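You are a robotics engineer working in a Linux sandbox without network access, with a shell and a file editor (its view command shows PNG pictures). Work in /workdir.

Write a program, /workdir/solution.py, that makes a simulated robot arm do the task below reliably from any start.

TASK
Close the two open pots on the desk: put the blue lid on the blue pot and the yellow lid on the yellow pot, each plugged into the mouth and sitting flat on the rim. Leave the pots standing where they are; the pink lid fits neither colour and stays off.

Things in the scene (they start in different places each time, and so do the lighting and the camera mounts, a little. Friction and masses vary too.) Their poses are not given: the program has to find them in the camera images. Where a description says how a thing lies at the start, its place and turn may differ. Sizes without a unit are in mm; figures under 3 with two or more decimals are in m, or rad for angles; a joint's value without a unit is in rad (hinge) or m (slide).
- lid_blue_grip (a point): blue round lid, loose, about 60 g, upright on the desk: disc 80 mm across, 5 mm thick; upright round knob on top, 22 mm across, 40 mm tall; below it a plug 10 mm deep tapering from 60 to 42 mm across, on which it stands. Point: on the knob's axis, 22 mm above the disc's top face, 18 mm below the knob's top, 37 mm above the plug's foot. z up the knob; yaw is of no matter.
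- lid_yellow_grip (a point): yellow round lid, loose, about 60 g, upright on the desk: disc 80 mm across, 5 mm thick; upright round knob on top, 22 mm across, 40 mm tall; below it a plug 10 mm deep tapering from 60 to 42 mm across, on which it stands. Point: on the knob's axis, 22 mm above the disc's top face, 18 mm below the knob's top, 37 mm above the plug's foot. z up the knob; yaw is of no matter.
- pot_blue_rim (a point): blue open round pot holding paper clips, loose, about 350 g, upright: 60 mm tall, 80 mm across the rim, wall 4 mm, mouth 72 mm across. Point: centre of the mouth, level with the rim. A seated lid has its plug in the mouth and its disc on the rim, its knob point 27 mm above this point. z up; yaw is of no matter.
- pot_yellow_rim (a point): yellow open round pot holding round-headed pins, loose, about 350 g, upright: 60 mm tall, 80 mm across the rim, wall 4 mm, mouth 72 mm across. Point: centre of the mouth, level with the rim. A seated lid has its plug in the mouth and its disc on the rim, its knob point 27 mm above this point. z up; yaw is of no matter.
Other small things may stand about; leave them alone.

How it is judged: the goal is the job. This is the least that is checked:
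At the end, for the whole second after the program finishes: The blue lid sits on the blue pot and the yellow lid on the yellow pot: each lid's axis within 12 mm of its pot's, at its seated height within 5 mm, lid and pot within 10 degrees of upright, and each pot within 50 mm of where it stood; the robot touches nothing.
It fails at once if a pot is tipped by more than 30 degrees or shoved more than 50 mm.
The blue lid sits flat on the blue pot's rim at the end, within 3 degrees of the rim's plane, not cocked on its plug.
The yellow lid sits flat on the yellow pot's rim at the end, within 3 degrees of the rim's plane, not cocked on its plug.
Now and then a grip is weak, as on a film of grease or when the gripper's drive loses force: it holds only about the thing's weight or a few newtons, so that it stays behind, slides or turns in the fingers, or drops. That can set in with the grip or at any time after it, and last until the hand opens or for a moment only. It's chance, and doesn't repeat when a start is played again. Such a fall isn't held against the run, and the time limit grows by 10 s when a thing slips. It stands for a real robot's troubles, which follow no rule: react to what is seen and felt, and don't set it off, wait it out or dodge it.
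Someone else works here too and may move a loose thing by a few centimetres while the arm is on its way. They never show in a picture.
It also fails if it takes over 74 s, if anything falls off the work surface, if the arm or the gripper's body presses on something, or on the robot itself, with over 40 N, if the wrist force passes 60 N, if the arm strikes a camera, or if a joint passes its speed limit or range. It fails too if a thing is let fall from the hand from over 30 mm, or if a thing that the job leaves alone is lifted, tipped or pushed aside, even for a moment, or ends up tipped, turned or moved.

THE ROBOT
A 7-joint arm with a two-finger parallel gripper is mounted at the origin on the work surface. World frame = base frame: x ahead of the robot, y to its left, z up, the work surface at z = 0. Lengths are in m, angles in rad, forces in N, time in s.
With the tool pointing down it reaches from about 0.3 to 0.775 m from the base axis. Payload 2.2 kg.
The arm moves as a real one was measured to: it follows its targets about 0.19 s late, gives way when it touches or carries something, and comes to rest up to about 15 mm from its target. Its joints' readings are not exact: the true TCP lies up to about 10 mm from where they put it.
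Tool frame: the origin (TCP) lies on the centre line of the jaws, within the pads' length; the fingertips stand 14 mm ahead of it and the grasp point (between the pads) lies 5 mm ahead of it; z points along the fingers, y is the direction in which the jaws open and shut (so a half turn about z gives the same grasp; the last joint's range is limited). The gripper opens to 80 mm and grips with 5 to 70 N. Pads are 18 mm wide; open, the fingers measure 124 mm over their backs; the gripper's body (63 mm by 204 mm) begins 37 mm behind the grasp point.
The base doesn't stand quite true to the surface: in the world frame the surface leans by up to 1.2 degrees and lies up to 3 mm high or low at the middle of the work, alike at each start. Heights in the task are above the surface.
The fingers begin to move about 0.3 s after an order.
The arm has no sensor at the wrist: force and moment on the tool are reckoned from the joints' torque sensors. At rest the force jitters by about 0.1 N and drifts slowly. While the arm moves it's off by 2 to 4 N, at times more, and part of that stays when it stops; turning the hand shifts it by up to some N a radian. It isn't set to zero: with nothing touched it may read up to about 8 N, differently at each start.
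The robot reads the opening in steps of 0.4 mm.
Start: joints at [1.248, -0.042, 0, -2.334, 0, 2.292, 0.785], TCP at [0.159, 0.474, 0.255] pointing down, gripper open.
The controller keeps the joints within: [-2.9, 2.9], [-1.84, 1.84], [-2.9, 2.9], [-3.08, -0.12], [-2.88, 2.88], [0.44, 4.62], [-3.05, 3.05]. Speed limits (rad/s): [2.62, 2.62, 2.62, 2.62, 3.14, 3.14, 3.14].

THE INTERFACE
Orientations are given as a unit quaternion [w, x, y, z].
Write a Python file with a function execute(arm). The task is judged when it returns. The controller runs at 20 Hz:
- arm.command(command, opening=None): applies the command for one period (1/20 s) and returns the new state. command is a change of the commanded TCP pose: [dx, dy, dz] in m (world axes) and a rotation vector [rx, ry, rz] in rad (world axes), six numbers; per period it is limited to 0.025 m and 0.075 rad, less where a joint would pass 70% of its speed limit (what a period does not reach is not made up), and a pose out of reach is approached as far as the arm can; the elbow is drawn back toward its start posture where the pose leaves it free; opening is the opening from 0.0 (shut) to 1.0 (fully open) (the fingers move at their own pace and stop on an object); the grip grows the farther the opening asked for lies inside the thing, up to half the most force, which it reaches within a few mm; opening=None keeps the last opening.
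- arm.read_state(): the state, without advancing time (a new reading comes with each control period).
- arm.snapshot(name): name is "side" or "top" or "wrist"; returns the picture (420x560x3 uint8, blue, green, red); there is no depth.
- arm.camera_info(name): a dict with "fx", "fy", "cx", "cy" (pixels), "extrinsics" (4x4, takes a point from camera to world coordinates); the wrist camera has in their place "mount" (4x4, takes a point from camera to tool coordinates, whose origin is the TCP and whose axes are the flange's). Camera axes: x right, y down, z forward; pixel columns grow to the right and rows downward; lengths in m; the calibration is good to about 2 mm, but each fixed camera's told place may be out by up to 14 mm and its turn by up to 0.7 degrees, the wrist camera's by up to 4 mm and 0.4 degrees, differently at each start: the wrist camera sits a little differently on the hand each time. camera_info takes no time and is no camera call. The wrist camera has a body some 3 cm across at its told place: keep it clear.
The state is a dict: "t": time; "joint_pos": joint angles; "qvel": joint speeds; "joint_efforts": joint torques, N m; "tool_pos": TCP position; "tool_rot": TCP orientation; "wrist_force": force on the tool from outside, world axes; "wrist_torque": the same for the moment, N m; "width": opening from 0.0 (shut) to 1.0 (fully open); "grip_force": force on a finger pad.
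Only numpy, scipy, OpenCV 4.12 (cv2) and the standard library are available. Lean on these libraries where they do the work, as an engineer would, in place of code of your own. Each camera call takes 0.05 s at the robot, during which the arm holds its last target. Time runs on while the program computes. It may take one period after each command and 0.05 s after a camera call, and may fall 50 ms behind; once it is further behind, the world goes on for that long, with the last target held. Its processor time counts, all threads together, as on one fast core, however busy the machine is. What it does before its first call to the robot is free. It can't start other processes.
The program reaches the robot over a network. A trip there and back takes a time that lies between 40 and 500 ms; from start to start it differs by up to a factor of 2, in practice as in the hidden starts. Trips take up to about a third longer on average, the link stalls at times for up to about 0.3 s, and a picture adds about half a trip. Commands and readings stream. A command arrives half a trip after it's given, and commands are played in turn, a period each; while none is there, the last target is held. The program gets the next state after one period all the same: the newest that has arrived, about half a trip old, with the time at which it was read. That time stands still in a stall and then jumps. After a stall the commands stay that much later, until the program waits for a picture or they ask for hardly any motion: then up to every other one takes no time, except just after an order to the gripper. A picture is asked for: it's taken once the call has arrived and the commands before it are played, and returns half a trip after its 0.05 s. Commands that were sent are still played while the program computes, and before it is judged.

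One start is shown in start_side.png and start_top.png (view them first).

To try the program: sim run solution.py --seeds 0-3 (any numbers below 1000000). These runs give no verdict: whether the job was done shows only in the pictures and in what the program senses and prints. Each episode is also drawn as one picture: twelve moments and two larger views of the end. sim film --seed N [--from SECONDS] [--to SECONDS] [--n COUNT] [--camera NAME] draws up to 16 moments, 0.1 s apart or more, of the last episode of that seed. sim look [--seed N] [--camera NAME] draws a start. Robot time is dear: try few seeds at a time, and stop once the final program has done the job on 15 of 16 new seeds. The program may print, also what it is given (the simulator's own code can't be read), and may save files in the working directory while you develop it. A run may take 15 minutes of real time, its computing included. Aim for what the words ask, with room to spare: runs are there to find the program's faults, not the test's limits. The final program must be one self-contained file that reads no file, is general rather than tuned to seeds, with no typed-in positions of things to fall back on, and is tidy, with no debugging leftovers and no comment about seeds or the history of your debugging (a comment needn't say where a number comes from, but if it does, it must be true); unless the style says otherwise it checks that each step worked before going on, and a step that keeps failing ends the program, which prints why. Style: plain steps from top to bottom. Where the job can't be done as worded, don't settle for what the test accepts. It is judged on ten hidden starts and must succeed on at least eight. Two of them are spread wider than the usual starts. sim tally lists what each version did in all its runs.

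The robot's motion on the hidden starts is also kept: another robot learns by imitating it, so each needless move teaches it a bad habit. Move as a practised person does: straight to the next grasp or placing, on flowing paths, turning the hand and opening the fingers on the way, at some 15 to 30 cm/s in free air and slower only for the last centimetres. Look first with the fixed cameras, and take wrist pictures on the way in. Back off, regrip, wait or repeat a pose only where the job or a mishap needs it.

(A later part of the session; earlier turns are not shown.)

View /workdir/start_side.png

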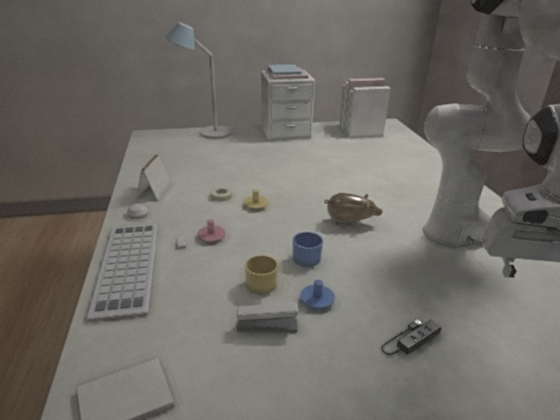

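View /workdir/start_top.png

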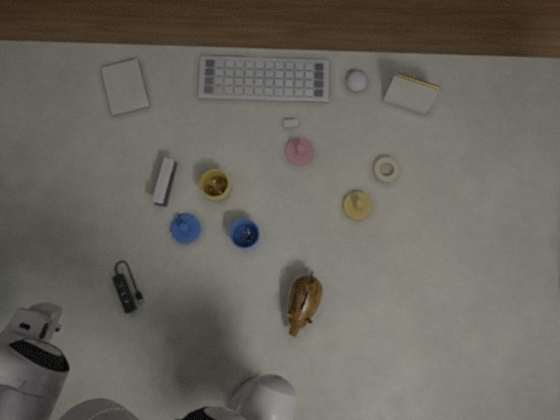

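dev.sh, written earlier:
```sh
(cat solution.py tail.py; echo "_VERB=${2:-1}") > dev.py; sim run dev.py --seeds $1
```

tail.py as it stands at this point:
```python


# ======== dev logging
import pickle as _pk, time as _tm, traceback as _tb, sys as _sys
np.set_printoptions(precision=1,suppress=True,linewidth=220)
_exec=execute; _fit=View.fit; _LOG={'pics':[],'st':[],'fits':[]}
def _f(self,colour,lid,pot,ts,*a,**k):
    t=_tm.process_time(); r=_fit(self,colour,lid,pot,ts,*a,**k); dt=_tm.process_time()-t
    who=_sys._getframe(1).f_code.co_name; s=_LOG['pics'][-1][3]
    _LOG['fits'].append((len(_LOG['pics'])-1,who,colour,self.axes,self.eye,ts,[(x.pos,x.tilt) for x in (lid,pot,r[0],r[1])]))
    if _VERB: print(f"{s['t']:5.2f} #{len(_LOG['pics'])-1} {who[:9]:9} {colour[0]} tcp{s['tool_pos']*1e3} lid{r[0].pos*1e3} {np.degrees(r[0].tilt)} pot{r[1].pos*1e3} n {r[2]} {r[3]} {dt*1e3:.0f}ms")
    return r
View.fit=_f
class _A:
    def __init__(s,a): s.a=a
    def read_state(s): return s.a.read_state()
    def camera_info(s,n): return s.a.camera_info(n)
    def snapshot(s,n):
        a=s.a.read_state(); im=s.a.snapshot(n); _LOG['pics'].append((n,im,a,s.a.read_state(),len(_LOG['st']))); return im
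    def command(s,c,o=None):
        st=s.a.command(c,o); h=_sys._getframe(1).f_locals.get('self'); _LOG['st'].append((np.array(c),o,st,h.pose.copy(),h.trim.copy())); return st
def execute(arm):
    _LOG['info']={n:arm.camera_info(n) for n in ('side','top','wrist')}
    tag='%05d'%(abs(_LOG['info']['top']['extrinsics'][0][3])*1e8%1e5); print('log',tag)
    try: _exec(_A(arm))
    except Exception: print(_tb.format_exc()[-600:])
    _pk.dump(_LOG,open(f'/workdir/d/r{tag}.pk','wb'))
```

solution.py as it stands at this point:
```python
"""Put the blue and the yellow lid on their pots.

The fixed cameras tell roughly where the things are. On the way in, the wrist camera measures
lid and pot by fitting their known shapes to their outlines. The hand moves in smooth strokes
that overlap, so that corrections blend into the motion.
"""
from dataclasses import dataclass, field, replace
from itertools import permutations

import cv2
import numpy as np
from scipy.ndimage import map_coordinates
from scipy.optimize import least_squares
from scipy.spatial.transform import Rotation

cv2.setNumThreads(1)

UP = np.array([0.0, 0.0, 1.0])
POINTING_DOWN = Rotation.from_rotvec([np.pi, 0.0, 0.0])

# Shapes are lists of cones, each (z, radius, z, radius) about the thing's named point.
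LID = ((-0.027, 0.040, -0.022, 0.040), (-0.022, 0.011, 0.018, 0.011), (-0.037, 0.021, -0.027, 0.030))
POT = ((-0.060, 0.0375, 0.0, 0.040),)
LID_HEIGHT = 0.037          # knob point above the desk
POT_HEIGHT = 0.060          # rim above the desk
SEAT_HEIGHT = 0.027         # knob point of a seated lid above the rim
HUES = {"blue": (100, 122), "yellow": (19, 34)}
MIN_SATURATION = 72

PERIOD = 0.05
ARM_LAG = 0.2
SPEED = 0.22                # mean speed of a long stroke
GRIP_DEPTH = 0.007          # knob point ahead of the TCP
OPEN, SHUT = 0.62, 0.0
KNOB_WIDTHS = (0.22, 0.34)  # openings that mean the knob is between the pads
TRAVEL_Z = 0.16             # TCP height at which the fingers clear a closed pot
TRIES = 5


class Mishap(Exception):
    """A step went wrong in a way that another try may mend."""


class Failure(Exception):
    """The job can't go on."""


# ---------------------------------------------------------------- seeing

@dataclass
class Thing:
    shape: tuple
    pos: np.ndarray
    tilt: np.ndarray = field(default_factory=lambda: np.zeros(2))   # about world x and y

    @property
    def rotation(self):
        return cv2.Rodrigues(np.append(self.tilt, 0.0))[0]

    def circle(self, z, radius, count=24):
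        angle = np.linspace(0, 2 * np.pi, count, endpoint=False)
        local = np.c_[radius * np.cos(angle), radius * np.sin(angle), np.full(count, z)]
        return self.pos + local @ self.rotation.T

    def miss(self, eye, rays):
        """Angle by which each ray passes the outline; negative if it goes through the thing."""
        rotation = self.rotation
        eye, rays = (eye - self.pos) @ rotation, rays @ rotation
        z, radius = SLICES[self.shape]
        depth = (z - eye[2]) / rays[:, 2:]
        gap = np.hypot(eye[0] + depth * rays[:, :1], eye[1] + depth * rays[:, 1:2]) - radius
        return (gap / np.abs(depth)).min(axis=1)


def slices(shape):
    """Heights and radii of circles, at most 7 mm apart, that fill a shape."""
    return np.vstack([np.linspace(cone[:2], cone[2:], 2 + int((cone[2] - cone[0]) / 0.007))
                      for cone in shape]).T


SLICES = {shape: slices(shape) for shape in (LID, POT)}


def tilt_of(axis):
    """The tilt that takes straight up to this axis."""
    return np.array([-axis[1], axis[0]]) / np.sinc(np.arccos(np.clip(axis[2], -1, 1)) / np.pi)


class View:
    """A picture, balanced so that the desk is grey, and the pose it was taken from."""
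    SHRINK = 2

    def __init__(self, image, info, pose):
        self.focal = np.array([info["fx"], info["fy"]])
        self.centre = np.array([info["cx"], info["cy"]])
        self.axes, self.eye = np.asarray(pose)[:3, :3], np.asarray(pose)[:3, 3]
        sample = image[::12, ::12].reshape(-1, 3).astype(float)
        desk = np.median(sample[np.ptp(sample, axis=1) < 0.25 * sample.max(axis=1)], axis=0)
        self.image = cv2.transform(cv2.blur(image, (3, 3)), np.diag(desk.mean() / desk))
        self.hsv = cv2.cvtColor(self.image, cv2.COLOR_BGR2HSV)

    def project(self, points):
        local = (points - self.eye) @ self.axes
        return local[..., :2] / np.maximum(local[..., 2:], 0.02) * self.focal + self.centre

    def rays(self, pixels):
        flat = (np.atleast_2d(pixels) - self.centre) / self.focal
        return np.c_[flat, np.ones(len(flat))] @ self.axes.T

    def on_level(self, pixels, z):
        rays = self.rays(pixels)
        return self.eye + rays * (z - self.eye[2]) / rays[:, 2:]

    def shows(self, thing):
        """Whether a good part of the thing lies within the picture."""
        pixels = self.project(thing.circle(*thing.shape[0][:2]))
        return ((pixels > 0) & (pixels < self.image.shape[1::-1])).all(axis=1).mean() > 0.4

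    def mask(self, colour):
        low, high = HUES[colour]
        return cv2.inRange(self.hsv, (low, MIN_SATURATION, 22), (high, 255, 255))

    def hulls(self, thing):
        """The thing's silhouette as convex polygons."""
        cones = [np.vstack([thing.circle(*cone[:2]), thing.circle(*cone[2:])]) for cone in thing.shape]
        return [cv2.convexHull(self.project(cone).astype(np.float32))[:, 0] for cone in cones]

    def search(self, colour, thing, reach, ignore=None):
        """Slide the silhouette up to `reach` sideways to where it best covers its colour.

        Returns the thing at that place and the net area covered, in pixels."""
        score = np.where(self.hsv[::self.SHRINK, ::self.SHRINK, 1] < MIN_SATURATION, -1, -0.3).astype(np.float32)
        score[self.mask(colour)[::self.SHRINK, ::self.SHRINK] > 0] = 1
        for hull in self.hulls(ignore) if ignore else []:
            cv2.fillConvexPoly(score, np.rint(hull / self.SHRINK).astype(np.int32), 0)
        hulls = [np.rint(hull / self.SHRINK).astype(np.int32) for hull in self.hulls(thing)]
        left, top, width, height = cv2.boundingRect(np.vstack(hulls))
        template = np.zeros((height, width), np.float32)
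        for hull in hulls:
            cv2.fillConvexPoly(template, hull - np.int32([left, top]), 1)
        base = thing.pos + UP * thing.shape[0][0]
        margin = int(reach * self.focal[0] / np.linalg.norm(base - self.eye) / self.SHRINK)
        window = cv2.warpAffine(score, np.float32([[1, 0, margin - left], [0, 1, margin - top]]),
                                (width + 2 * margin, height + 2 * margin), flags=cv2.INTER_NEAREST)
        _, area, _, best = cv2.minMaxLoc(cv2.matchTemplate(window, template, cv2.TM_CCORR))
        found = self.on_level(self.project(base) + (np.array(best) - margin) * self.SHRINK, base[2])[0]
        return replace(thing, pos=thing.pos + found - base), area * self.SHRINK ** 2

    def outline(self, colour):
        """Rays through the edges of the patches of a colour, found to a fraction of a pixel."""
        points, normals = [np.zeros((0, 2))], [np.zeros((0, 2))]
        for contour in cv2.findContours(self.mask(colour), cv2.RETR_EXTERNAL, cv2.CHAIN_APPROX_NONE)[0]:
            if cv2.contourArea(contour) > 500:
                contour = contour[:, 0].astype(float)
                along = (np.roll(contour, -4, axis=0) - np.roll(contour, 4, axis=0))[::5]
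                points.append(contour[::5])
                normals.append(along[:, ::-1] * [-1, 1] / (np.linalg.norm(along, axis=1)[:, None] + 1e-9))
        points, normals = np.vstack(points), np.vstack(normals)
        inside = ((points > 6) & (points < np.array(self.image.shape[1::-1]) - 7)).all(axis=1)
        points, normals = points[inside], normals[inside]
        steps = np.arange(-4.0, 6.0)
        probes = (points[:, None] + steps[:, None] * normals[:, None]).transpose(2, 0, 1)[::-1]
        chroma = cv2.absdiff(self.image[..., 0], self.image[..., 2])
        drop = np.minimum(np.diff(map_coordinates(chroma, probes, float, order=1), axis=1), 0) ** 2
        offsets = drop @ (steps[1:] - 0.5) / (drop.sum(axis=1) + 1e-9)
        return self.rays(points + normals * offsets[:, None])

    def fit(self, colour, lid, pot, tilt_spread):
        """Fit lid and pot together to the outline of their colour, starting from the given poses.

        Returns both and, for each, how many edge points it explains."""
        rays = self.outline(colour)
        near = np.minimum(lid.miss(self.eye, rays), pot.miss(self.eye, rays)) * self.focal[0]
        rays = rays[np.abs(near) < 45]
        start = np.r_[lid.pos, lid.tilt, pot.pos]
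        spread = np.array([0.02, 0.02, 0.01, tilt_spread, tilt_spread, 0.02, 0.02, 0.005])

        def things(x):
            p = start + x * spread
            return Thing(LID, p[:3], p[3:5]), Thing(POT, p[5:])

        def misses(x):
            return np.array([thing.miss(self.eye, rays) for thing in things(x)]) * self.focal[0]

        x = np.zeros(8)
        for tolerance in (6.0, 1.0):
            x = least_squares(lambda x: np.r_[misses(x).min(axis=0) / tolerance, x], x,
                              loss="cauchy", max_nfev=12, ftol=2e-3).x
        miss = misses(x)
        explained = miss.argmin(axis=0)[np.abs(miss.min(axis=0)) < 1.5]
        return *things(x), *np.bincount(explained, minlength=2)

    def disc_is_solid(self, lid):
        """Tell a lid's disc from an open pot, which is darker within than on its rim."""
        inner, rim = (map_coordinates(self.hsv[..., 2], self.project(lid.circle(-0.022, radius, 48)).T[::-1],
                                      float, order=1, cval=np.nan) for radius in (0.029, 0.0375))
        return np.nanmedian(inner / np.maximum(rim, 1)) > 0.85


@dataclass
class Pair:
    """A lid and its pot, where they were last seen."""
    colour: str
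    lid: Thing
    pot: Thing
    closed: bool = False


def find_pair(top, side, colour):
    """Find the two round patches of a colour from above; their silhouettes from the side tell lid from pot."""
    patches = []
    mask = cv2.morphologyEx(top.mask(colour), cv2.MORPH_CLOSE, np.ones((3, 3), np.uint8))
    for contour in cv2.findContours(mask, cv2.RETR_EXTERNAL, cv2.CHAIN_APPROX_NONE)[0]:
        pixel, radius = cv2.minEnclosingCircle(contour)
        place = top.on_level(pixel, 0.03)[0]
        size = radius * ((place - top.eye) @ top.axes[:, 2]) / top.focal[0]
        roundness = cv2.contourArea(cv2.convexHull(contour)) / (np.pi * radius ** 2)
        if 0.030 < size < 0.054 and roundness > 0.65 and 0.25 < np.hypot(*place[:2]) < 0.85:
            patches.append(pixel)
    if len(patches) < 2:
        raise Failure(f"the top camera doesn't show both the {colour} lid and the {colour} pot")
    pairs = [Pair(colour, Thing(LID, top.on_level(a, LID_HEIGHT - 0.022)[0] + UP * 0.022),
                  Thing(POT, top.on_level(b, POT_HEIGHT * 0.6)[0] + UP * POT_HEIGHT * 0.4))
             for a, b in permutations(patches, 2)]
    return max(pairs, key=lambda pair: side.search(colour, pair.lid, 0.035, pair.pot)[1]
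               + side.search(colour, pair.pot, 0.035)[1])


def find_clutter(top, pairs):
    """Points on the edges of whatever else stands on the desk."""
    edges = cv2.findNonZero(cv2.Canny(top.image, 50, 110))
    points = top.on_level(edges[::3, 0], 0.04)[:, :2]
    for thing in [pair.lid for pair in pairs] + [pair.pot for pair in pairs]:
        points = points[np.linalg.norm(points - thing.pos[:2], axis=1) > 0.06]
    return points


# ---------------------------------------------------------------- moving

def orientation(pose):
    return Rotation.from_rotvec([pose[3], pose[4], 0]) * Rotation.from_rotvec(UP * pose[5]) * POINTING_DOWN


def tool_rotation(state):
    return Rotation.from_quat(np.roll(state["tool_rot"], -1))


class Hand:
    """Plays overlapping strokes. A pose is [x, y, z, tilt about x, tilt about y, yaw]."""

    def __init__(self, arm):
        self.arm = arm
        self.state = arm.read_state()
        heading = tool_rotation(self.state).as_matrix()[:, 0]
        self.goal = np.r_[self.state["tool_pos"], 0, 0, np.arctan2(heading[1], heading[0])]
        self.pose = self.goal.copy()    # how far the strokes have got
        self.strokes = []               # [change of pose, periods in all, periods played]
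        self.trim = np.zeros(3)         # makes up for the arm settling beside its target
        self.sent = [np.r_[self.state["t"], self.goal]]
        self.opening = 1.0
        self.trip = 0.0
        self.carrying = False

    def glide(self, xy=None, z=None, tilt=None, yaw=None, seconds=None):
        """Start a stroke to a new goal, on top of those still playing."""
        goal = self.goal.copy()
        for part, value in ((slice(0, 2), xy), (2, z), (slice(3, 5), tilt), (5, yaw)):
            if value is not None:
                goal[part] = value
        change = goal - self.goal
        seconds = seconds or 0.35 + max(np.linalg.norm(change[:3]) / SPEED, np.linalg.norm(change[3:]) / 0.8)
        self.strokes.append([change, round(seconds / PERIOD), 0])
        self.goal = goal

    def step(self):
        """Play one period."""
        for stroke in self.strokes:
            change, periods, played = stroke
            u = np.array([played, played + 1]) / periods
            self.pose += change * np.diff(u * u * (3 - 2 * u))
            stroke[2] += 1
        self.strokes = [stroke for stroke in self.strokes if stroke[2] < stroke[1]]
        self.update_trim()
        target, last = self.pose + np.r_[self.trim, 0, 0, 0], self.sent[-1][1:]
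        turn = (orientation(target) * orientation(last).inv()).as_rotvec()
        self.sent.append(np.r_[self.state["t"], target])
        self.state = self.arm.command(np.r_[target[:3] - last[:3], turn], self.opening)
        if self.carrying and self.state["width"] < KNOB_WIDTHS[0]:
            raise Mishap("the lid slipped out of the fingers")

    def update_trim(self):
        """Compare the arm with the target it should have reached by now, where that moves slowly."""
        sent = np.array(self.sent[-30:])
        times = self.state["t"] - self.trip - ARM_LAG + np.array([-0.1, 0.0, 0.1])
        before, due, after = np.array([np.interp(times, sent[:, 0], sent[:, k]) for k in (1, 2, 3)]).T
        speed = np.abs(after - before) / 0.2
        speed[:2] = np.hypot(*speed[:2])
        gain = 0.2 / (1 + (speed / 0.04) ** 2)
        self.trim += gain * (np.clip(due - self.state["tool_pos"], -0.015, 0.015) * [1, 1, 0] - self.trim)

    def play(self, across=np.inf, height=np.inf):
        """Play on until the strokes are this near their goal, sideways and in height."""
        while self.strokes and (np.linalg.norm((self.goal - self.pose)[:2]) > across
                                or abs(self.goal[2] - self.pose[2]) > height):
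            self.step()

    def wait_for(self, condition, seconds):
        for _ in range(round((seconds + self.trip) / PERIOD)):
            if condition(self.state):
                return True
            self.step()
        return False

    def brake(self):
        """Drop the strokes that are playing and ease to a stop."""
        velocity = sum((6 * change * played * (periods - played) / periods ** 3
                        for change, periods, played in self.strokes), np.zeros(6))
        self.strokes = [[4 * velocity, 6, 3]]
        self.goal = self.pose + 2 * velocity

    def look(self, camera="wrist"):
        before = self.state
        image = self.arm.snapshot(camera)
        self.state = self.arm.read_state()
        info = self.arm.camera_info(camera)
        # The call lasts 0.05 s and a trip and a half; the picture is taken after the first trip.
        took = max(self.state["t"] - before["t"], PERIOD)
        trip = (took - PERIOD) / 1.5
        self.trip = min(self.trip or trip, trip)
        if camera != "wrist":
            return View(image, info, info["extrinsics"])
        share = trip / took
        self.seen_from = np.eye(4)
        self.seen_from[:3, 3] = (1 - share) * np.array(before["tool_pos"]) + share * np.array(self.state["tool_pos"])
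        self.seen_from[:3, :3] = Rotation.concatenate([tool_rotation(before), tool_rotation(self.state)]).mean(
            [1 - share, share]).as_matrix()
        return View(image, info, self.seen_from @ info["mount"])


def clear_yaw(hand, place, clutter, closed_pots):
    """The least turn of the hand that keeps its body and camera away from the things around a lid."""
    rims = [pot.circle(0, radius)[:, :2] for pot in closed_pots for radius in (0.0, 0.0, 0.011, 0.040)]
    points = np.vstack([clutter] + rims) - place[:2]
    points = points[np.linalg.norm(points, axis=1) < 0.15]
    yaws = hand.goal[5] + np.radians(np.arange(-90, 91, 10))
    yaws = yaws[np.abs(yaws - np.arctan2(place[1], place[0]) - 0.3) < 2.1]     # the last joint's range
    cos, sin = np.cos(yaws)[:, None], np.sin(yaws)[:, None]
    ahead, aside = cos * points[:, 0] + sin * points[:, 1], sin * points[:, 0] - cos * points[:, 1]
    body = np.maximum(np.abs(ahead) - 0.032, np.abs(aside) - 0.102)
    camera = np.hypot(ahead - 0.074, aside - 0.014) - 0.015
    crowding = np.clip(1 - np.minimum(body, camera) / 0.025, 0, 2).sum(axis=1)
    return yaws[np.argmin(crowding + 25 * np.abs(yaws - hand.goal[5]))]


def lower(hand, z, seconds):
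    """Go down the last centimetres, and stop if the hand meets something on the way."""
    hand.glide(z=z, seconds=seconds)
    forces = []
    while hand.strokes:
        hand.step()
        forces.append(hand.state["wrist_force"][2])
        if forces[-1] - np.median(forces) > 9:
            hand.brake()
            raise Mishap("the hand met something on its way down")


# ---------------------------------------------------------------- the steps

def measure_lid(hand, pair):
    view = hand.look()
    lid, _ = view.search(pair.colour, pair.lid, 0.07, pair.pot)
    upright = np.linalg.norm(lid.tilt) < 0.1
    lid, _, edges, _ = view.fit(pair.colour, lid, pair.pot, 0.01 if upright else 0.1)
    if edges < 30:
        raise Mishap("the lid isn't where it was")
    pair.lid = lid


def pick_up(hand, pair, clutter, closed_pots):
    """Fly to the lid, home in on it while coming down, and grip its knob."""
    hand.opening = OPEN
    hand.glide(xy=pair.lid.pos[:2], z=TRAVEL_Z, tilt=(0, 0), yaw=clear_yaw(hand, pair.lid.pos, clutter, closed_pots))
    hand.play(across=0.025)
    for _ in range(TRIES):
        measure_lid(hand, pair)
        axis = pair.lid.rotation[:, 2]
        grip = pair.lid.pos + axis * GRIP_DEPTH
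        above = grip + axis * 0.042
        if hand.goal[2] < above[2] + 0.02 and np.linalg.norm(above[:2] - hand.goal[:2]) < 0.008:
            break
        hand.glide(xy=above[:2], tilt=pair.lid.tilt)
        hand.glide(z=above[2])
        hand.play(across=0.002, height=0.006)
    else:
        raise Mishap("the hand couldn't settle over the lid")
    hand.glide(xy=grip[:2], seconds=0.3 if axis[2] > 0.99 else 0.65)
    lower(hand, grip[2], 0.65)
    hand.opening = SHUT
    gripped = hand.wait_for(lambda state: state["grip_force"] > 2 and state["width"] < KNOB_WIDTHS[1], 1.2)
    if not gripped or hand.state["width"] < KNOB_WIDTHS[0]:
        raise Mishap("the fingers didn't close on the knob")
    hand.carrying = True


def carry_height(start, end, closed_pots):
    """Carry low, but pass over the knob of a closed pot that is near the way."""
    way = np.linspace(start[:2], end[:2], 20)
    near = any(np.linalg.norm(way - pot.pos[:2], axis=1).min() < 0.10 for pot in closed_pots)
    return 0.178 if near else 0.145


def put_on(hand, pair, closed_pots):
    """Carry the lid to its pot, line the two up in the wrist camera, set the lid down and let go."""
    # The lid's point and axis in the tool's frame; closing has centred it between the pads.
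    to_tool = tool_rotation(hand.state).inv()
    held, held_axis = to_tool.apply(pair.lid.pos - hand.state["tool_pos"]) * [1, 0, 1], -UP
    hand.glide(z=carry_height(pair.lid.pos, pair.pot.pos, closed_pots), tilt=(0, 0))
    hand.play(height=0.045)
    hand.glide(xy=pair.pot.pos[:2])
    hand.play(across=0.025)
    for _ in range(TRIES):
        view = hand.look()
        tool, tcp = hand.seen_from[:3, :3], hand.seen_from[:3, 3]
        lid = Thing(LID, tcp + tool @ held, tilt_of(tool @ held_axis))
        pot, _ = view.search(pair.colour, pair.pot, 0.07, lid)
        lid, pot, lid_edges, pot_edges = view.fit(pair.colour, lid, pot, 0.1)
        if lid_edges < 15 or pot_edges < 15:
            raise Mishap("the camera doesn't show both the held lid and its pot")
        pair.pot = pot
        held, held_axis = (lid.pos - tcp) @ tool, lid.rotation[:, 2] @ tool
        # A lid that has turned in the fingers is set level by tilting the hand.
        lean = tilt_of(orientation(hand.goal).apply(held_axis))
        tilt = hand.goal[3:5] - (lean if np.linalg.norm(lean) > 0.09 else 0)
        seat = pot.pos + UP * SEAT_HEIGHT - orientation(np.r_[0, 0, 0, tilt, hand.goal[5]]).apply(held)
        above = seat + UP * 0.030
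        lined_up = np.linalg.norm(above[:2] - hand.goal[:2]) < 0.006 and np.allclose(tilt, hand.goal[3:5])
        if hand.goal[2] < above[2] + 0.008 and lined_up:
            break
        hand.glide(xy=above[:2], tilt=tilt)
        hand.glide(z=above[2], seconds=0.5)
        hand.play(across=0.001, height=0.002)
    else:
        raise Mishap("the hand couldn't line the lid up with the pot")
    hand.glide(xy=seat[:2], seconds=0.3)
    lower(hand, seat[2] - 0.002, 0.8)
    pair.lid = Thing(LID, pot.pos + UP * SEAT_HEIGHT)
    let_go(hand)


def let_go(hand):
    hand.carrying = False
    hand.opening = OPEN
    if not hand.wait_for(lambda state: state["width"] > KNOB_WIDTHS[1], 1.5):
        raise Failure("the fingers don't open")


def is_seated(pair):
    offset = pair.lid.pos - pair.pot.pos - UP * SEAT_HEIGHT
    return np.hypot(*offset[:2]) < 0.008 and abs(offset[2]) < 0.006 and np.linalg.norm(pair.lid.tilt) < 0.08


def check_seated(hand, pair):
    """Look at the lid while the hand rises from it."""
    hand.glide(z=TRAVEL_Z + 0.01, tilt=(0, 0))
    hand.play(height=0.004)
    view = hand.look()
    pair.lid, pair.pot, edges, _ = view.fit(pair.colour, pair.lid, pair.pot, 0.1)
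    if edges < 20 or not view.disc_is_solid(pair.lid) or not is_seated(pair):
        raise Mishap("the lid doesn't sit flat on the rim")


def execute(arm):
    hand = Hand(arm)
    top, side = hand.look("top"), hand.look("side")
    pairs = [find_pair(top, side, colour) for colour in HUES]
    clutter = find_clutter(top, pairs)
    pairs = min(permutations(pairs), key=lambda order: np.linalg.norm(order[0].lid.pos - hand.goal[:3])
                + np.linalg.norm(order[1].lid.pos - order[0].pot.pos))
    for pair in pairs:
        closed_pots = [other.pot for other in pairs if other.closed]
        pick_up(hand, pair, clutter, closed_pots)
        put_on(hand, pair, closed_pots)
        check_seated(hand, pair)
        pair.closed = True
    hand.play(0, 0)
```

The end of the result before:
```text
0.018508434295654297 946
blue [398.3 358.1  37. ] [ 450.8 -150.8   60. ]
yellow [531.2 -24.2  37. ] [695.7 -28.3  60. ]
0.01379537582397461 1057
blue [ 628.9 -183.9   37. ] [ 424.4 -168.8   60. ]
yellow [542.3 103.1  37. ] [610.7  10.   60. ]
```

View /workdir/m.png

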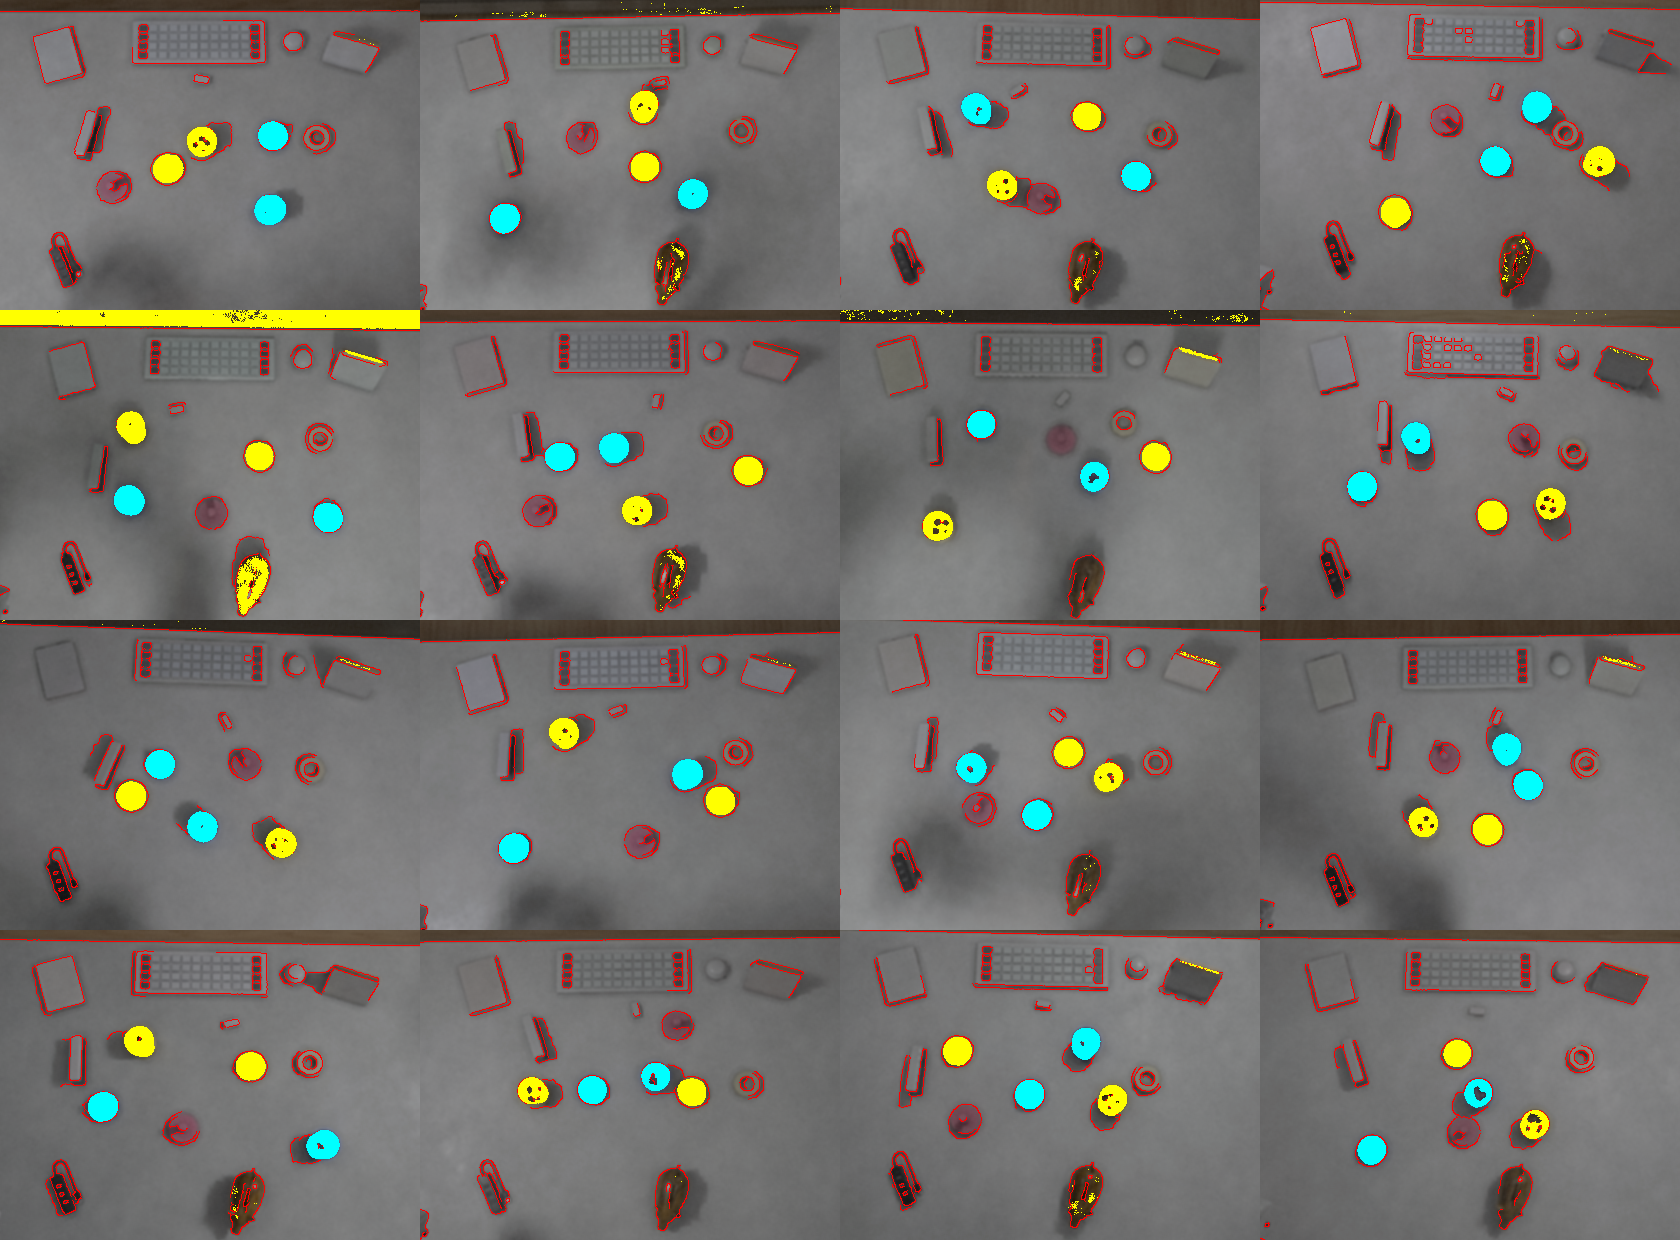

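```bash
cd /workdir; python3 - <<'E'
s=open('solution.py').read()
s=s.replace("""        roundness = cv2.contourArea(cv2.convexHull(contour)) / (np.pi * radius ** 2)
        if 0.030 < size < 0.054 and roundness > 0.65 and 0.25 < np.hypot(*place[:2]) < 0.85:
            patches.append(pixel)
""","""        roundness = cv2.contourArea(contour) / (np.pi * radius ** 2)
        if 0.032 < size < 0.056 and roundness > 0.4 and 0.25 < np.hypot(*place[:2]) < 0.85:
            patches.append((roundness, pixel))
""").replace("for a, b in permutations(patches, 2)]","for (_, a), (_, b) in permutations(sorted(patches)[-2:])]")
open('solution.py','w').write(s)
E
bash dev.sh 0-2
```

```text
seed 0: ran (8.46 s)
  peaks (forces smoothed over 0.04 s; joint_speed as a share of its limit): {'wrist_N': 2.94, 'joint_speed': 0.21}
  printed:
    log 43623
     2.86 #2 measure_l y tcp[509.9 121.9 170. ] lid[542.7  96.   43.2] [ 1.2 -0.2] pot[608.    1.   65.7] n 69 73 16ms
     3.56 #3 measure_l y tcp[539.2  90.8 112.1] lid[541.2  97.5  42.2] [ 1.2 -0.3] pot[606.3   3.   65.3] n 88 51 20ms
     6.10 #4 put_on    y tcp[576.1  43.1 147.2] lid[569.6  52.6 130.5] [1.8 2.3] pot[607.4   2.3  65.6] n 59 49 24ms
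     6.59 #5 put_on    y tcp[601.4   7.3 140.5] lid[598.3   8.7 135.7] [ 3.1 -4.6] pot[606.5   2.2  62.9] n 50 26 20ms
     7.13 #6 put_on    y tcp[604.6   7.  130. ] lid[606.    4.5 125.5] [ 0.1 -1.4] pot[601.3   0.6  72.2] n 58 13 20ms
    Traceback (most recent call last):
      File "/workdir/dev.py", line 510, in execute
        try: _exec(_A(arm))
             ~~~~~^^^^^^^^^
      File "/workdir/dev.py", line 482, in execute
        put_on(hand, pair, closed_pots)
        ~~~~~~^^^^^^^^^^^^^^^^^^^^^^^^^
      File "/workdir/dev.py", line 428, in put_on
        raise Mishap("the camera doesn't show both the held lid and its pot")
    program.Mishap: the camera doesn't show both the held lid and its pot
seed 1: ran (18.35 s)
  peaks (forces smoothed over 0.04 s; joint_speed as a share of its limit): {'wrist_N': 5.37, 'joint_speed': 0.32}
  printed:
    log 32886
     1.74 #2 measure_l b tcp[358.5 367.  176.6] lid[414.7 338.   45.8] [1.5 0. ] pot[ 450.8 -150.8   60. ] n 68 0 8ms
     2.43 #3 measure_l b tcp[414.4 329.  114.2] lid[412.8 339.   45.9] [ 1.6 -0.2] pot[ 450.8 -150.8   60. ] n 89 0 12ms
     6.58 #4 put_on    b tcp[ 439.8 -113.1  147.3] lid[ 433.4 -105.4  130.7] [10.8 -2.1] pot[ 463.  -178.2   67. ] n 50 41 28ms
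     7.26 #5 put_on    b tcp[ 460.1 -165.2  140.5] lid[ 451.  -168.6  130.6] [ 8.5 -7.3] pot[ 463.7 -177.    65.2] n 27 35 16ms
     7.74 #6 put_on    b tcp[ 467.5 -172.9  135.1] lid[ 459.6 -180.7  125.7] [ 2.9 -8.4] pot[ 463.6 -176.    67.2] n 34 37 16ms
     9.78 #7 check_sea b tcp[ 484.5 -173.8  147.3] lid[ 467.4 -178.5   91.5] [-1.4 -0.8] pot[ 462.8 -177.3   67.2] n 49 56 10ms
    10.72 #8 measure_l y tcp[505.8 -56.6 164.7] lid[550.  -52.4  42.1] [-0.1 -0.1] pot[719.8 -56.7  60.5] n 80 15 16ms
    11.42 #9 measure_l y tcp[539.  -42.1 114.1] lid[547.7 -52.1  41.5] [ 0.5 -0.3] pot[717.4 -56.8  59.9] n 85 18 16ms
    14.15 #10 put_on    y tcp[639.9 -37.1 151.5] lid[622.3 -40.4 143.7] [ 7.2 -4.5] pot[713.6 -54.4  64. ] n 80 86 28ms
    14.74 #11 put_on    y tcp[702.2 -46.8 135.4] lid[690.1 -45.6 120. ] [7.1 2.6] pot[713.3 -58.2  55.4] n 50 31 32ms
    15.08 #12 put_on    y tcp[715.  -53.  125.6] lid[707.  -57.6 108. ] [5.  3.1] pot[711.7 -60.4  78.8] n 30 19 24ms
    17.02 #13 check_sea y tcp[719.1 -55.2 151.3] lid[715.4 -53.5  92.9] [ 7.3 -0.9] pot[710.6 -66.9  57.8] n 47 17 20ms
    Traceback (most recent call last):
      File "/workdir/dev.py", line 510, in execute
        try: _exec(_A(arm))
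             ~~~~~^^^^^^^^^
      File "/workdir/dev.py", line 483, in execute
        check_seated(hand, pair)
        ~~~~~~~~~~~~^^^^^^^^^^^^
      File "/workdir/dev.py", line 469, in check_seated
        raise Mishap("the lid doesn't sit flat on the rim")
    program.Mishap: the lid doesn't sit flat on the rim
seed 2: ran (7.96 s)
  peaks (forces smoothed over 0.04 s; joint_speed as a share of its limit): {'wrist_N': 3.02, 'joint_speed': 0.36}; upsets: ['lid_blue was moved 19 mm at 3.7 s']
  printed:
    log 04650
     4.17 #2 measure_l b tcp[ 509.9 -219.3  166.5] lid[ 542.9 -270.5   40.8] [-0.7  0.2] pot[706.2 200.   60. ] n 59 0 15ms
     4.92 #3 measure_l b tcp[ 537.7 -269.9  110.2] lid[ 541.9 -266.8   40.2] [-0.7  0.2] pot[706.2 200.   60. ] n 85 0 8ms
    Traceback (most recent call last):
      File "/workdir/dev.py", line 510, in execute
        try: _exec(_A(arm))
             ~~~~~^^^^^^^^^
      File "/workdir/dev.py", line 482, in execute
        put_on(hand, pair, closed_pots)
        ~~~~~~^^^^^^^^^^^^^^^^^^^^^^^^^
      File "/workdir/dev.py", line 418, in put_on
        hand.play(height=0.045)
        ~~~~~~~~~^^^^^^^^^^^^^^
      File "/workdir/dev.py", line 305, in play
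        self.step()
        ~~~~~~~~~^^
      File "/workdir/dev.py", line 289, in step
        raise Mishap("the lid slipped out of the fingers")
    program.Mishap: the lid slipped out of the fingers
seed 0 drawn, picture: /workdir/pics/film_6_0.png
seed 1 drawn, picture: /workdir/pics/film_6_1.png
seed 2 drawn, picture: /workdir/pics/film_6_2.png
3 run
```

```bash
cd /workdir; cat > show.py <<'E'
import pickle,sys,numpy as np,cv2
from solution import *
o=[]
for a in sys.argv[1:]:
  tag,*ks=a.split(','); L=pickle.load(open(f'd/r{tag}.pk','rb'))
  for k in map(int,ks):
    n,im=L['pics'][k][:2]; im=cv2.convertScaleAbs(im,alpha=1.5)
    for f in [f for f in L['fits'] if f[0]==k][-1:]:
        T=np.eye(4);T[:3,:3]=f[3];T[:3,3]=f[4]; v=View(L['pics'][k][1],L['info'][n],T)
        for th,c in ((Thing(LID,*f[6][2]),(0,0,255)),(Thing(POT,*f[6][3]),(255,0,255))):
            for h in v.hulls(th)[:2]: cv2.polylines(im,[(h*16).astype('i4')],True,c,1,16,4)
        for p in v.project(v.eye+v.outline(f[2])): cv2.circle(im,(int(p[0]*16),int(p[1]*16)),20,(0,255,0),-1,16,4)
    cv2.putText(im,f'{tag} {k}',(5,20),0,.6,(255,255,255)); o.append(im)
while len(o)%3:o.append(o[0]*0)
cv2.imwrite('m.png',np.vstack([np.hstack(o[i:i+3]) for i in range(0,len(o),3)]))
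E
python3 show.py 43623,4,5,6 32886,4,5,7,11,12,13
python3 -c "
import pickle,numpy as np
np.set_printoptions(precision=1,suppress=True,linewidth=200)
for tag,a,b in (('04650',5.2,9),('32886',7.7,9.8)):
  for c,o,s,p,tr in pickle.load(open(f'd/r{tag}.pk','rb'))['st']:
    if a<s['t']<b: print(round(s['t'],2),o,p[:3]*1e3,s['tool_pos']*1e3,tr*1e3,round(s['width'],3),round(s['grip_force'],1),s['wrist_force'])
"
```

View /workdir/m.png

```text
5.22 0.62 [ 542.  -266.7   70.9] [ 542.2 -270.4   89.7] [ 9.4 -5.1  0. ] 0.618 0.0 [-0.8 -1.  -1.7]
5.27 0.62 [ 542.  -266.7   66. ] [ 543.3 -269.3   88.8] [ 9.2 -5.   0. ] 0.618 0.0 [-0.  -0.8 -2.3]
5.32 0.62 [ 542.  -266.7   61.2] [ 544.1 -268.    87.3] [ 9. -5.  0.] 0.618 0.0 [-0.   0.3 -2.2]
5.37 0.62 [ 542.  -266.7   56.8] [ 544.6 -266.9   85.1] [ 8.7 -5.   0. ] 0.618 0.0 [-1.1  1.3 -1. ]
5.42 0.62 [ 542.  -266.7   52.9] [ 545. -266.   82.] [ 8.4 -5.1  0. ] 0.618 0.0 [-0.6  1.2 -0.6]
5.47 0.62 [ 542.  -266.7   49.9] [ 545.  -265.3   78.2] [ 8.  -5.2  0. ] 0.618 0.0 [-0.  -0.9 -2.3]
5.52 0.62 [ 542.  -266.7   47.9] [ 544.8 -264.9   73.6] [ 7.6 -5.5  0. ] 0.618 0.0 [-0.3  1.  -2.2]
5.57 0.62 [ 542.  -266.7   47.2] [ 544.3 -264.6   68.7] [ 7.4 -5.7  0. ] 0.618 0.0 [ 0.2  0.8 -1.6]
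5.62 0.0 [ 542.  -266.7   47.2] [ 543.6 -264.6   63.6] [ 7.2 -6.   0. ] 0.618 0.0 [ 0.2 -0.1 -2.3]
5.67 0.0 [ 542.  -266.7   47.2] [ 543.  -264.6   58.8] [ 7.1 -6.2  0. ] 0.618 0.0 [ 0.6  0.  -2.6]
5.72 0.0 [ 542.  -266.7   47.2] [ 542.5 -264.8   54.5] [ 7.1 -6.4  0. ] 0.618 0.0 [ 0.5 -0.7 -2.5]
5.77 0.0 [ 542.  -266.7   47.2] [ 542.1 -265.1   51.1] [ 7.1 -6.6  0. ] 0.618 0.0 [ 0.2 -0.9 -2.1]
5.82 0.0 [ 542.  -266.7   47.2] [ 541.8 -265.5   48.7] [ 7.2 -6.7  0. ] 0.618 0.0 [-0.4 -0.2 -2. ]
5.87 0.0 [ 542.  -266.7   47.2] [ 541.8 -265.9   47.3] [ 7.2 -6.8  0. ] 0.618 0.0 [-0.2 -0.7 -2. ]
5.92 0.0 [ 542.  -266.7   47.2] [ 541.9 -266.4   46.8] [ 7.2 -6.9  0. ] 0.618 0.0 [-1.   1.  -2.2]
5.97 0.0 [ 542.  -266.7   47.2] [ 542.1 -266.8   46.8] [ 7.2 -6.8  0. ] 0.618 0.0 [-0.5  1.  -1.8]
6.02 0.0 [ 542.  -266.7   47.2] [ 542.5 -267.4   47. ] [ 7.2 -6.7  0. ] 0.588 0.0 [-0.3  1.  -2.4]
6.07 0.0 [ 542.  -266.7   47.2] [ 542.9 -267.8   47.2] [ 7.1 -6.6  0. ] 0.535 0.0 [-0.2  0.9 -2.4]
6.12 0.0 [ 542.  -266.7   47.2] [ 543.2 -268.1   47.3] [ 6.9 -6.4  0. ] 0.474 0.0 [-0.1  1.3 -2.3]
6.17 0.0 [ 542.  -266.7   47.2] [ 543.5 -268.3   47.3] [ 6.7 -6.2  0. ] 0.417 0.0 [ 0.3  1.  -2.3]
6.22 0.0 [ 542.  -266.7   47.2] [ 543.6 -268.4   47.2] [ 6.5 -6.   0. ] 0.351 0.0 [ 0.7  0.8 -2.3]
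6.27 0.0 [ 542.  -266.7   47.2] [ 543.7 -268.4   47. ] [ 6.3 -5.8  0. ] 0.289 0.1 [ 0.8  0.3 -2.5]
6.32 0.0 [ 542.  -266.7   47.2] [ 543.9 -268.4   46.9] [ 6.1 -5.6  0. ] 0.263 35.0 [ 0.7 -0.   0.2]
6.37 0.0 [ 542.  -266.7   48.3] [ 544.1 -268.5   46.9] [ 5.9 -5.5  0. ] 0.263 35.0 [ 0.6 -0.  -0.8]
6.42 0.0 [ 542.  -266.7   51.4] [ 544.4 -268.6   46.9] [ 5.7 -5.3  0. ] 0.263 35.0 [ 0.4  0.5 -0.3]
6.47 0.0 [ 542.  -266.7   56.2] [ 544.6 -268.6   46.9] [ 5.4 -5.   0. ] 0.263 35.0 [-0.7  0.3  0.1]
6.52 0.0 [ 542.  -266.7   62.5] [ 544.8 -268.8   46.9] [ 5.1 -4.8  0. ] 0.224 0.0 [-0.5 -0.7 -3. ]
6.57 0.0 [ 542.  -266.7   69.9] [ 544.7 -268.8   46.6] [ 4.7 -4.6  0. ] 0.101 0.0 [-0.3 -0.3 -3.2]
7.79 0.0 [ 470.6 -167.9  132.1] [ 468.1 -172.6  134.6] [ 5.7 -5.5  0. ] 0.263 35.0 [ 1.7 -1.2 -0. ]
7.84 0.0 [ 471.  -167.6  130.6] [ 469.1 -172.1  134. ] [ 6.  -4.8  0. ] 0.263 35.0 [ 0.8 -0.6 -0.9]
7.89 0.0 [ 471.4 -167.4  128.9] [ 470.1 -171.6  133.4] [ 6.1 -4.2  0. ] 0.263 35.0 [ 1.7 -2.  -0.9]
7.94 0.0 [ 471.8 -167.2  126.9] [ 470.7 -171.2  132.7] [ 6.1 -3.9  0. ] 0.263 35.0 [ 1.3 -2.5 -0.2]
7.99 0.0 [ 472.1 -167.   124.6] [ 471.  -170.7  131.9] [ 6.  -3.6  0. ] 0.263 35.0 [ 2.2 -2.5  0.8]
8.04 0.0 [ 472.2 -167.   122. ] [ 471.4 -170.1  131. ] [ 5.9 -3.4  0. ] 0.263 35.0 [ 0.9 -2.4  0.6]
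8.09 0.0 [ 472.2 -167.   119.2] [ 472.1 -169.3  129.9] [ 5.9 -3.1  0. ] 0.263 35.0 [ 0.8 -1.3  0.7]
8.14 0.0 [ 472.2 -167.   116.3] [ 472.8 -168.4  128.5] [ 5.8 -3.   0. ] 0.263 35.0 [ 1.9 -0.1  0.8]
8.19 0.0 [ 472.2 -167.   113.5] [ 473.2 -167.5  126.7] [ 5.7 -2.9  0. ] 0.263 35.0 [ 1.7 -0.6  0.1]
8.24 0.0 [ 472.2 -167.   110.7] [ 473.2 -166.7  124.5] [ 5.5 -2.9  0. ] 0.263 35.0 [ 0.1 -0.1 -0.8]
8.29 0.0 [ 472.2 -167.   108.1] [ 473.  -165.9  122.2] [ 5.4 -3.1  0. ] 0.263 35.0 [ 0.2 -2.4  0.7]
8.34 0.0 [ 472.2 -167.   105.7] [ 472.6 -165.3  119.7] [ 5.3 -3.3  0. ] 0.263 35.0 [ 1.6 -2.3 -0.8]
8.39 0.0 [ 472.2 -167.   103.8] [ 472.1 -164.7  117.2] [ 5.3 -3.6  0. ] 0.263 35.0 [ 0.2 -0.8 -0.8]
8.44 0.0 [ 472.2 -167.   102.3] [ 471.5 -164.3  114.6] [ 5.4 -3.9  0. ] 0.263 35.0 [ 0.6 -0.7 -2. ]
8.49 0.0 [ 472.2 -167.   101.3] [ 471.  -164.1  112.1] [ 5.6 -4.2  0. ] 0.263 35.0 [ 1.  -1.4  0.2]
8.54 0.0 [ 472.2 -167.   100.9] [ 470.8 -164.3  110.1] [ 5.8 -4.6  0. ] 0.263 35.0 [-1.1 -1.2  6.7]
8.59 0.62 [ 472.2 -167.   100.9] [ 471.5 -165.   109.8] [ 6.  -4.8  0. ] 0.263 35.0 [-0.1 -0.3  5.4]
8.64 0.62 [ 472.2 -167.   100.9] [ 472.3 -165.4  110.1] [ 6. -5.  0.] 0.263 35.0 [-0.5 -0.3  3.8]
8.69 0.62 [ 472.2 -167.   100.9] [ 472.8 -165.7  110.2] [ 5.9 -5.1  0. ] 0.263 35.0 [-0.4 -0.6  3.6]
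8.74 0.62 [ 472.2 -167.   100.9] [ 473.1 -166.   110.1] [ 5.7 -5.2  0. ] 0.263 35.0 [-0.  -0.3  3.9]
8.79 0.62 [ 472.2 -167.   100.9] [ 473.3 -166.2  110. ] [ 5.5 -5.3  0. ] 0.263 35.0 [-0.2  0.6  4.1]
8.84 0.62 [ 472.2 -167.   100.9] [ 473.4 -166.4  110. ] [ 5.4 -5.4  0. ] 0.263 35.0 [-0.3 -0.   4.5]
8.89 0.62 [ 472.2 -167.   100.9] [ 473.5 -166.5  110. ] [ 5.3 -5.4  0. ] 0.263 35.0 [-0.5  0.1  4.8]
8.94 0.62 [ 472.2 -167.   100.9] [ 473.4 -166.7  109.8] [ 5.1 -5.4  0. ] 0.285 0.0 [ 0.  -0.8  0.2]
8.99 0.62 [ 472.2 -167.   100.9] [ 472.9 -167.   108.8] [ 5.  -5.4  0. ] 0.333 0.0 [ 0.4 -0.  -0.6]
9.04 0.62 [ 472.2 -167.   100.9] [ 472.4 -167.3  107.4] [ 5.  -5.4  0. ] 0.39 0.0 [ 1.1 -1.1 -1.3]
9.09 0.62 [ 472.2 -167.   101.9] [ 471.9 -167.6  106. ] [ 5.  -5.3  0. ] 0.447 0.0 [ 1.8 -2.  -0.6]
9.14 0.62 [ 472.2 -167.   104.8] [ 471.5 -167.9  104.8] [ 5.1 -5.2  0. ] 0.509 0.0 [ 1.  -2.4  0.5]
9.19 0.62 [ 472.2 -167.   109.1] [ 471.2 -168.   103.9] [ 5.3 -5.1  0. ] 0.57 0.0 [ 1.2 -1.9  0.8]
9.24 0.62 [ 472.2 -167.   114.6] [ 471.1 -167.9  103.3] [ 5.4 -5.   0. ] 0.605 0.0 [ 1.3 -1.3  0. ]
9.29 0.62 [ 472.2 -167.   121.1] [ 471.4 -167.9  103.2] [ 5.5 -4.9  0. ] 0.614 0.0 [0.6 0.2 0.4]
9.34 0.62 [ 472.2 -167.   128.1] [ 472.2 -168.   103.4] [ 5.6 -4.8  0. ] 0.618 0.0 [ 0.6 -0.5  0.3]
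9.39 0.62 [ 472.2 -167.   135.5] [ 473.2 -168.1  104.1] [ 5.5 -4.6  0. ] 0.618 0.0 [ 0.3 -1.  -1.3]
9.44 0.62 [ 472.2 -167.   142.8] [ 474.4 -167.9  105.6] [ 5.3 -4.5  0. ] 0.618 0.0 [ 1.2 -2.1 -1.1]
9.49 0.62 [ 472.2 -167.   149.9] [ 475.8 -167.7  108.5] [ 4.8 -4.4  0. ] 0.618 0.0 [ 1.6 -1.1 -2. ]
9.54 0.62 [ 472.2 -167.   156.3] [ 477.5 -168.   112.9] [ 4.3 -4.3  0. ] 0.618 0.0 [ 0.2  0.3 -1.6]
9.59 0.62 [ 472.2 -167.   161.8] [ 479.7 -168.6  118.8] [ 3.5 -4.2  0. ] 0.618 0.0 [ 1.  -0.3 -1.2]
9.64 0.62 [ 472.2 -167.   166.2] [ 481.8 -169.7  125.8] [ 2.4 -4.   0. ] 0.618 0.0 [ 1.4 -1.9 -1.5]
```

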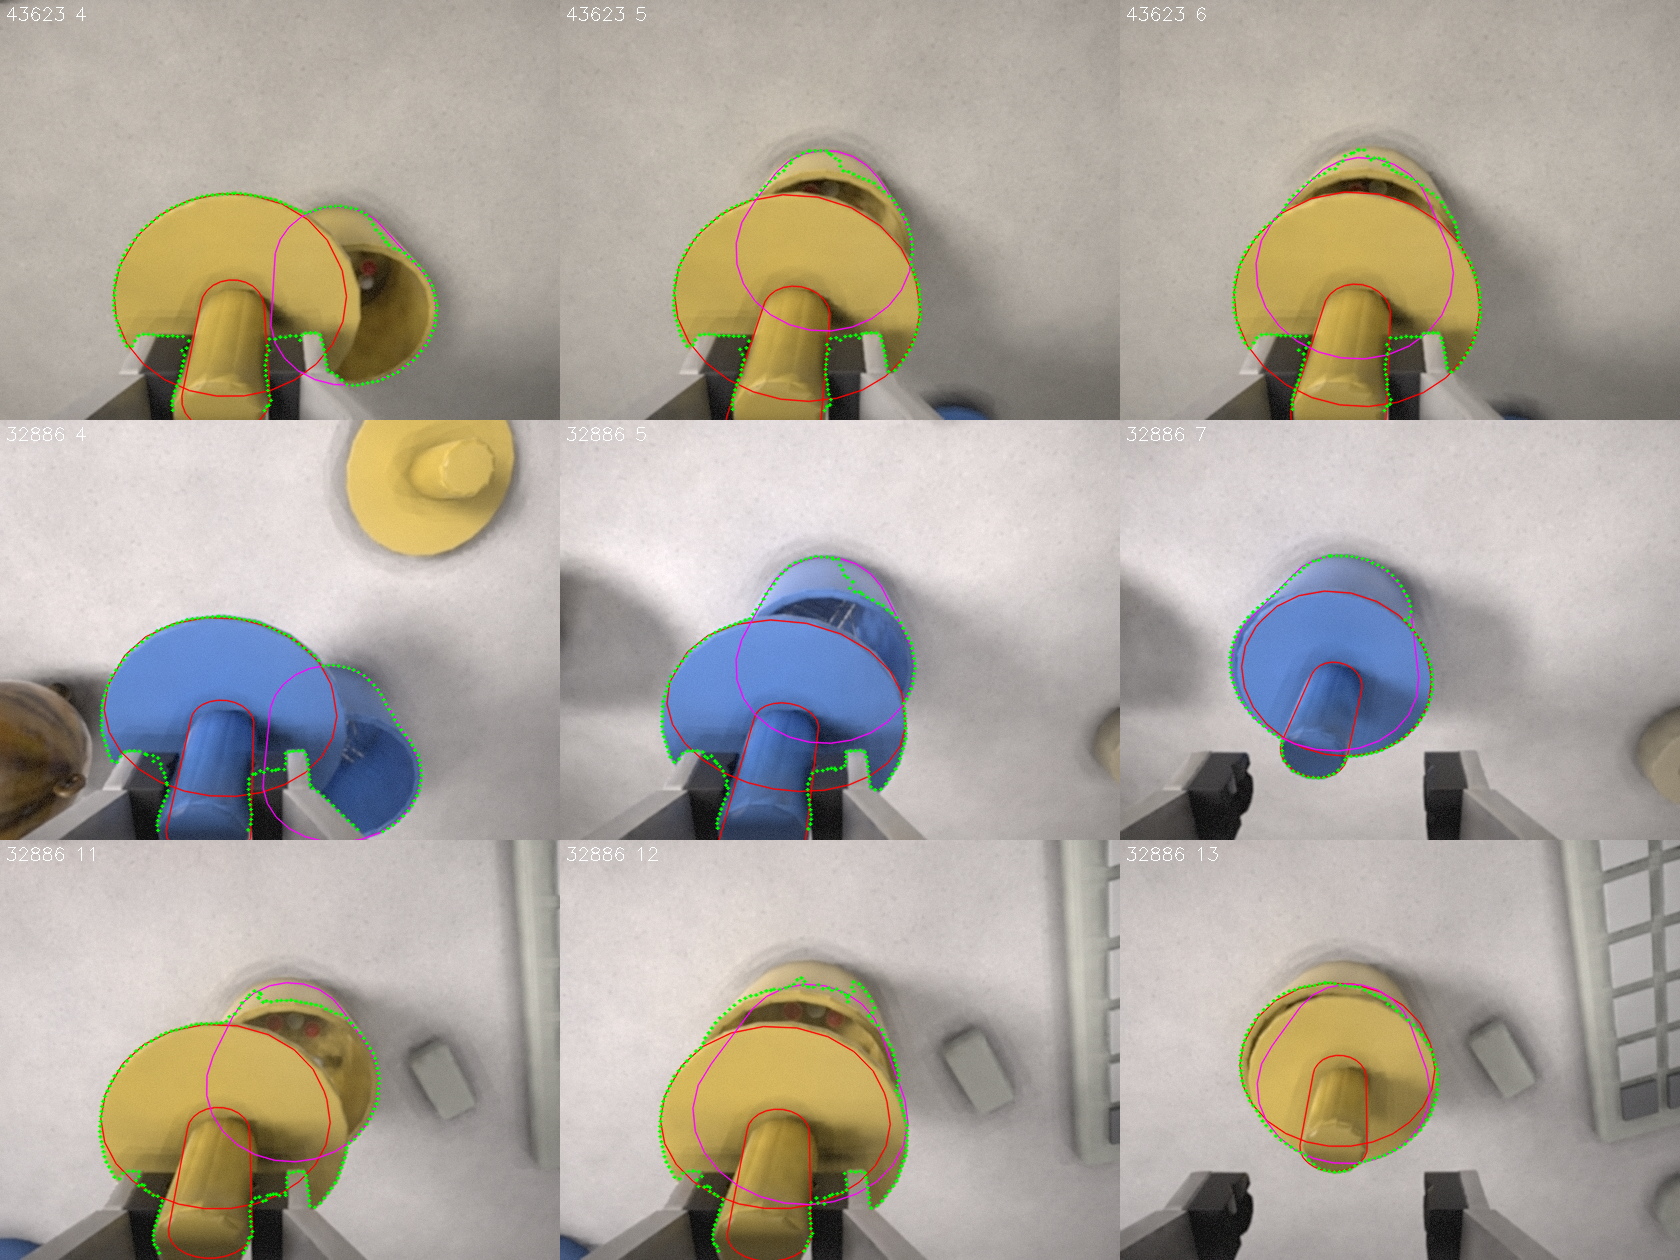

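```bash
cd /workdir; sim film --seed 2 --from 5.9 --to 7.2 --n 12 --camera wrist
```

```text
picture: /workdir/pics/part_0_2.png
```

View /workdir/pics/part_0_2.png

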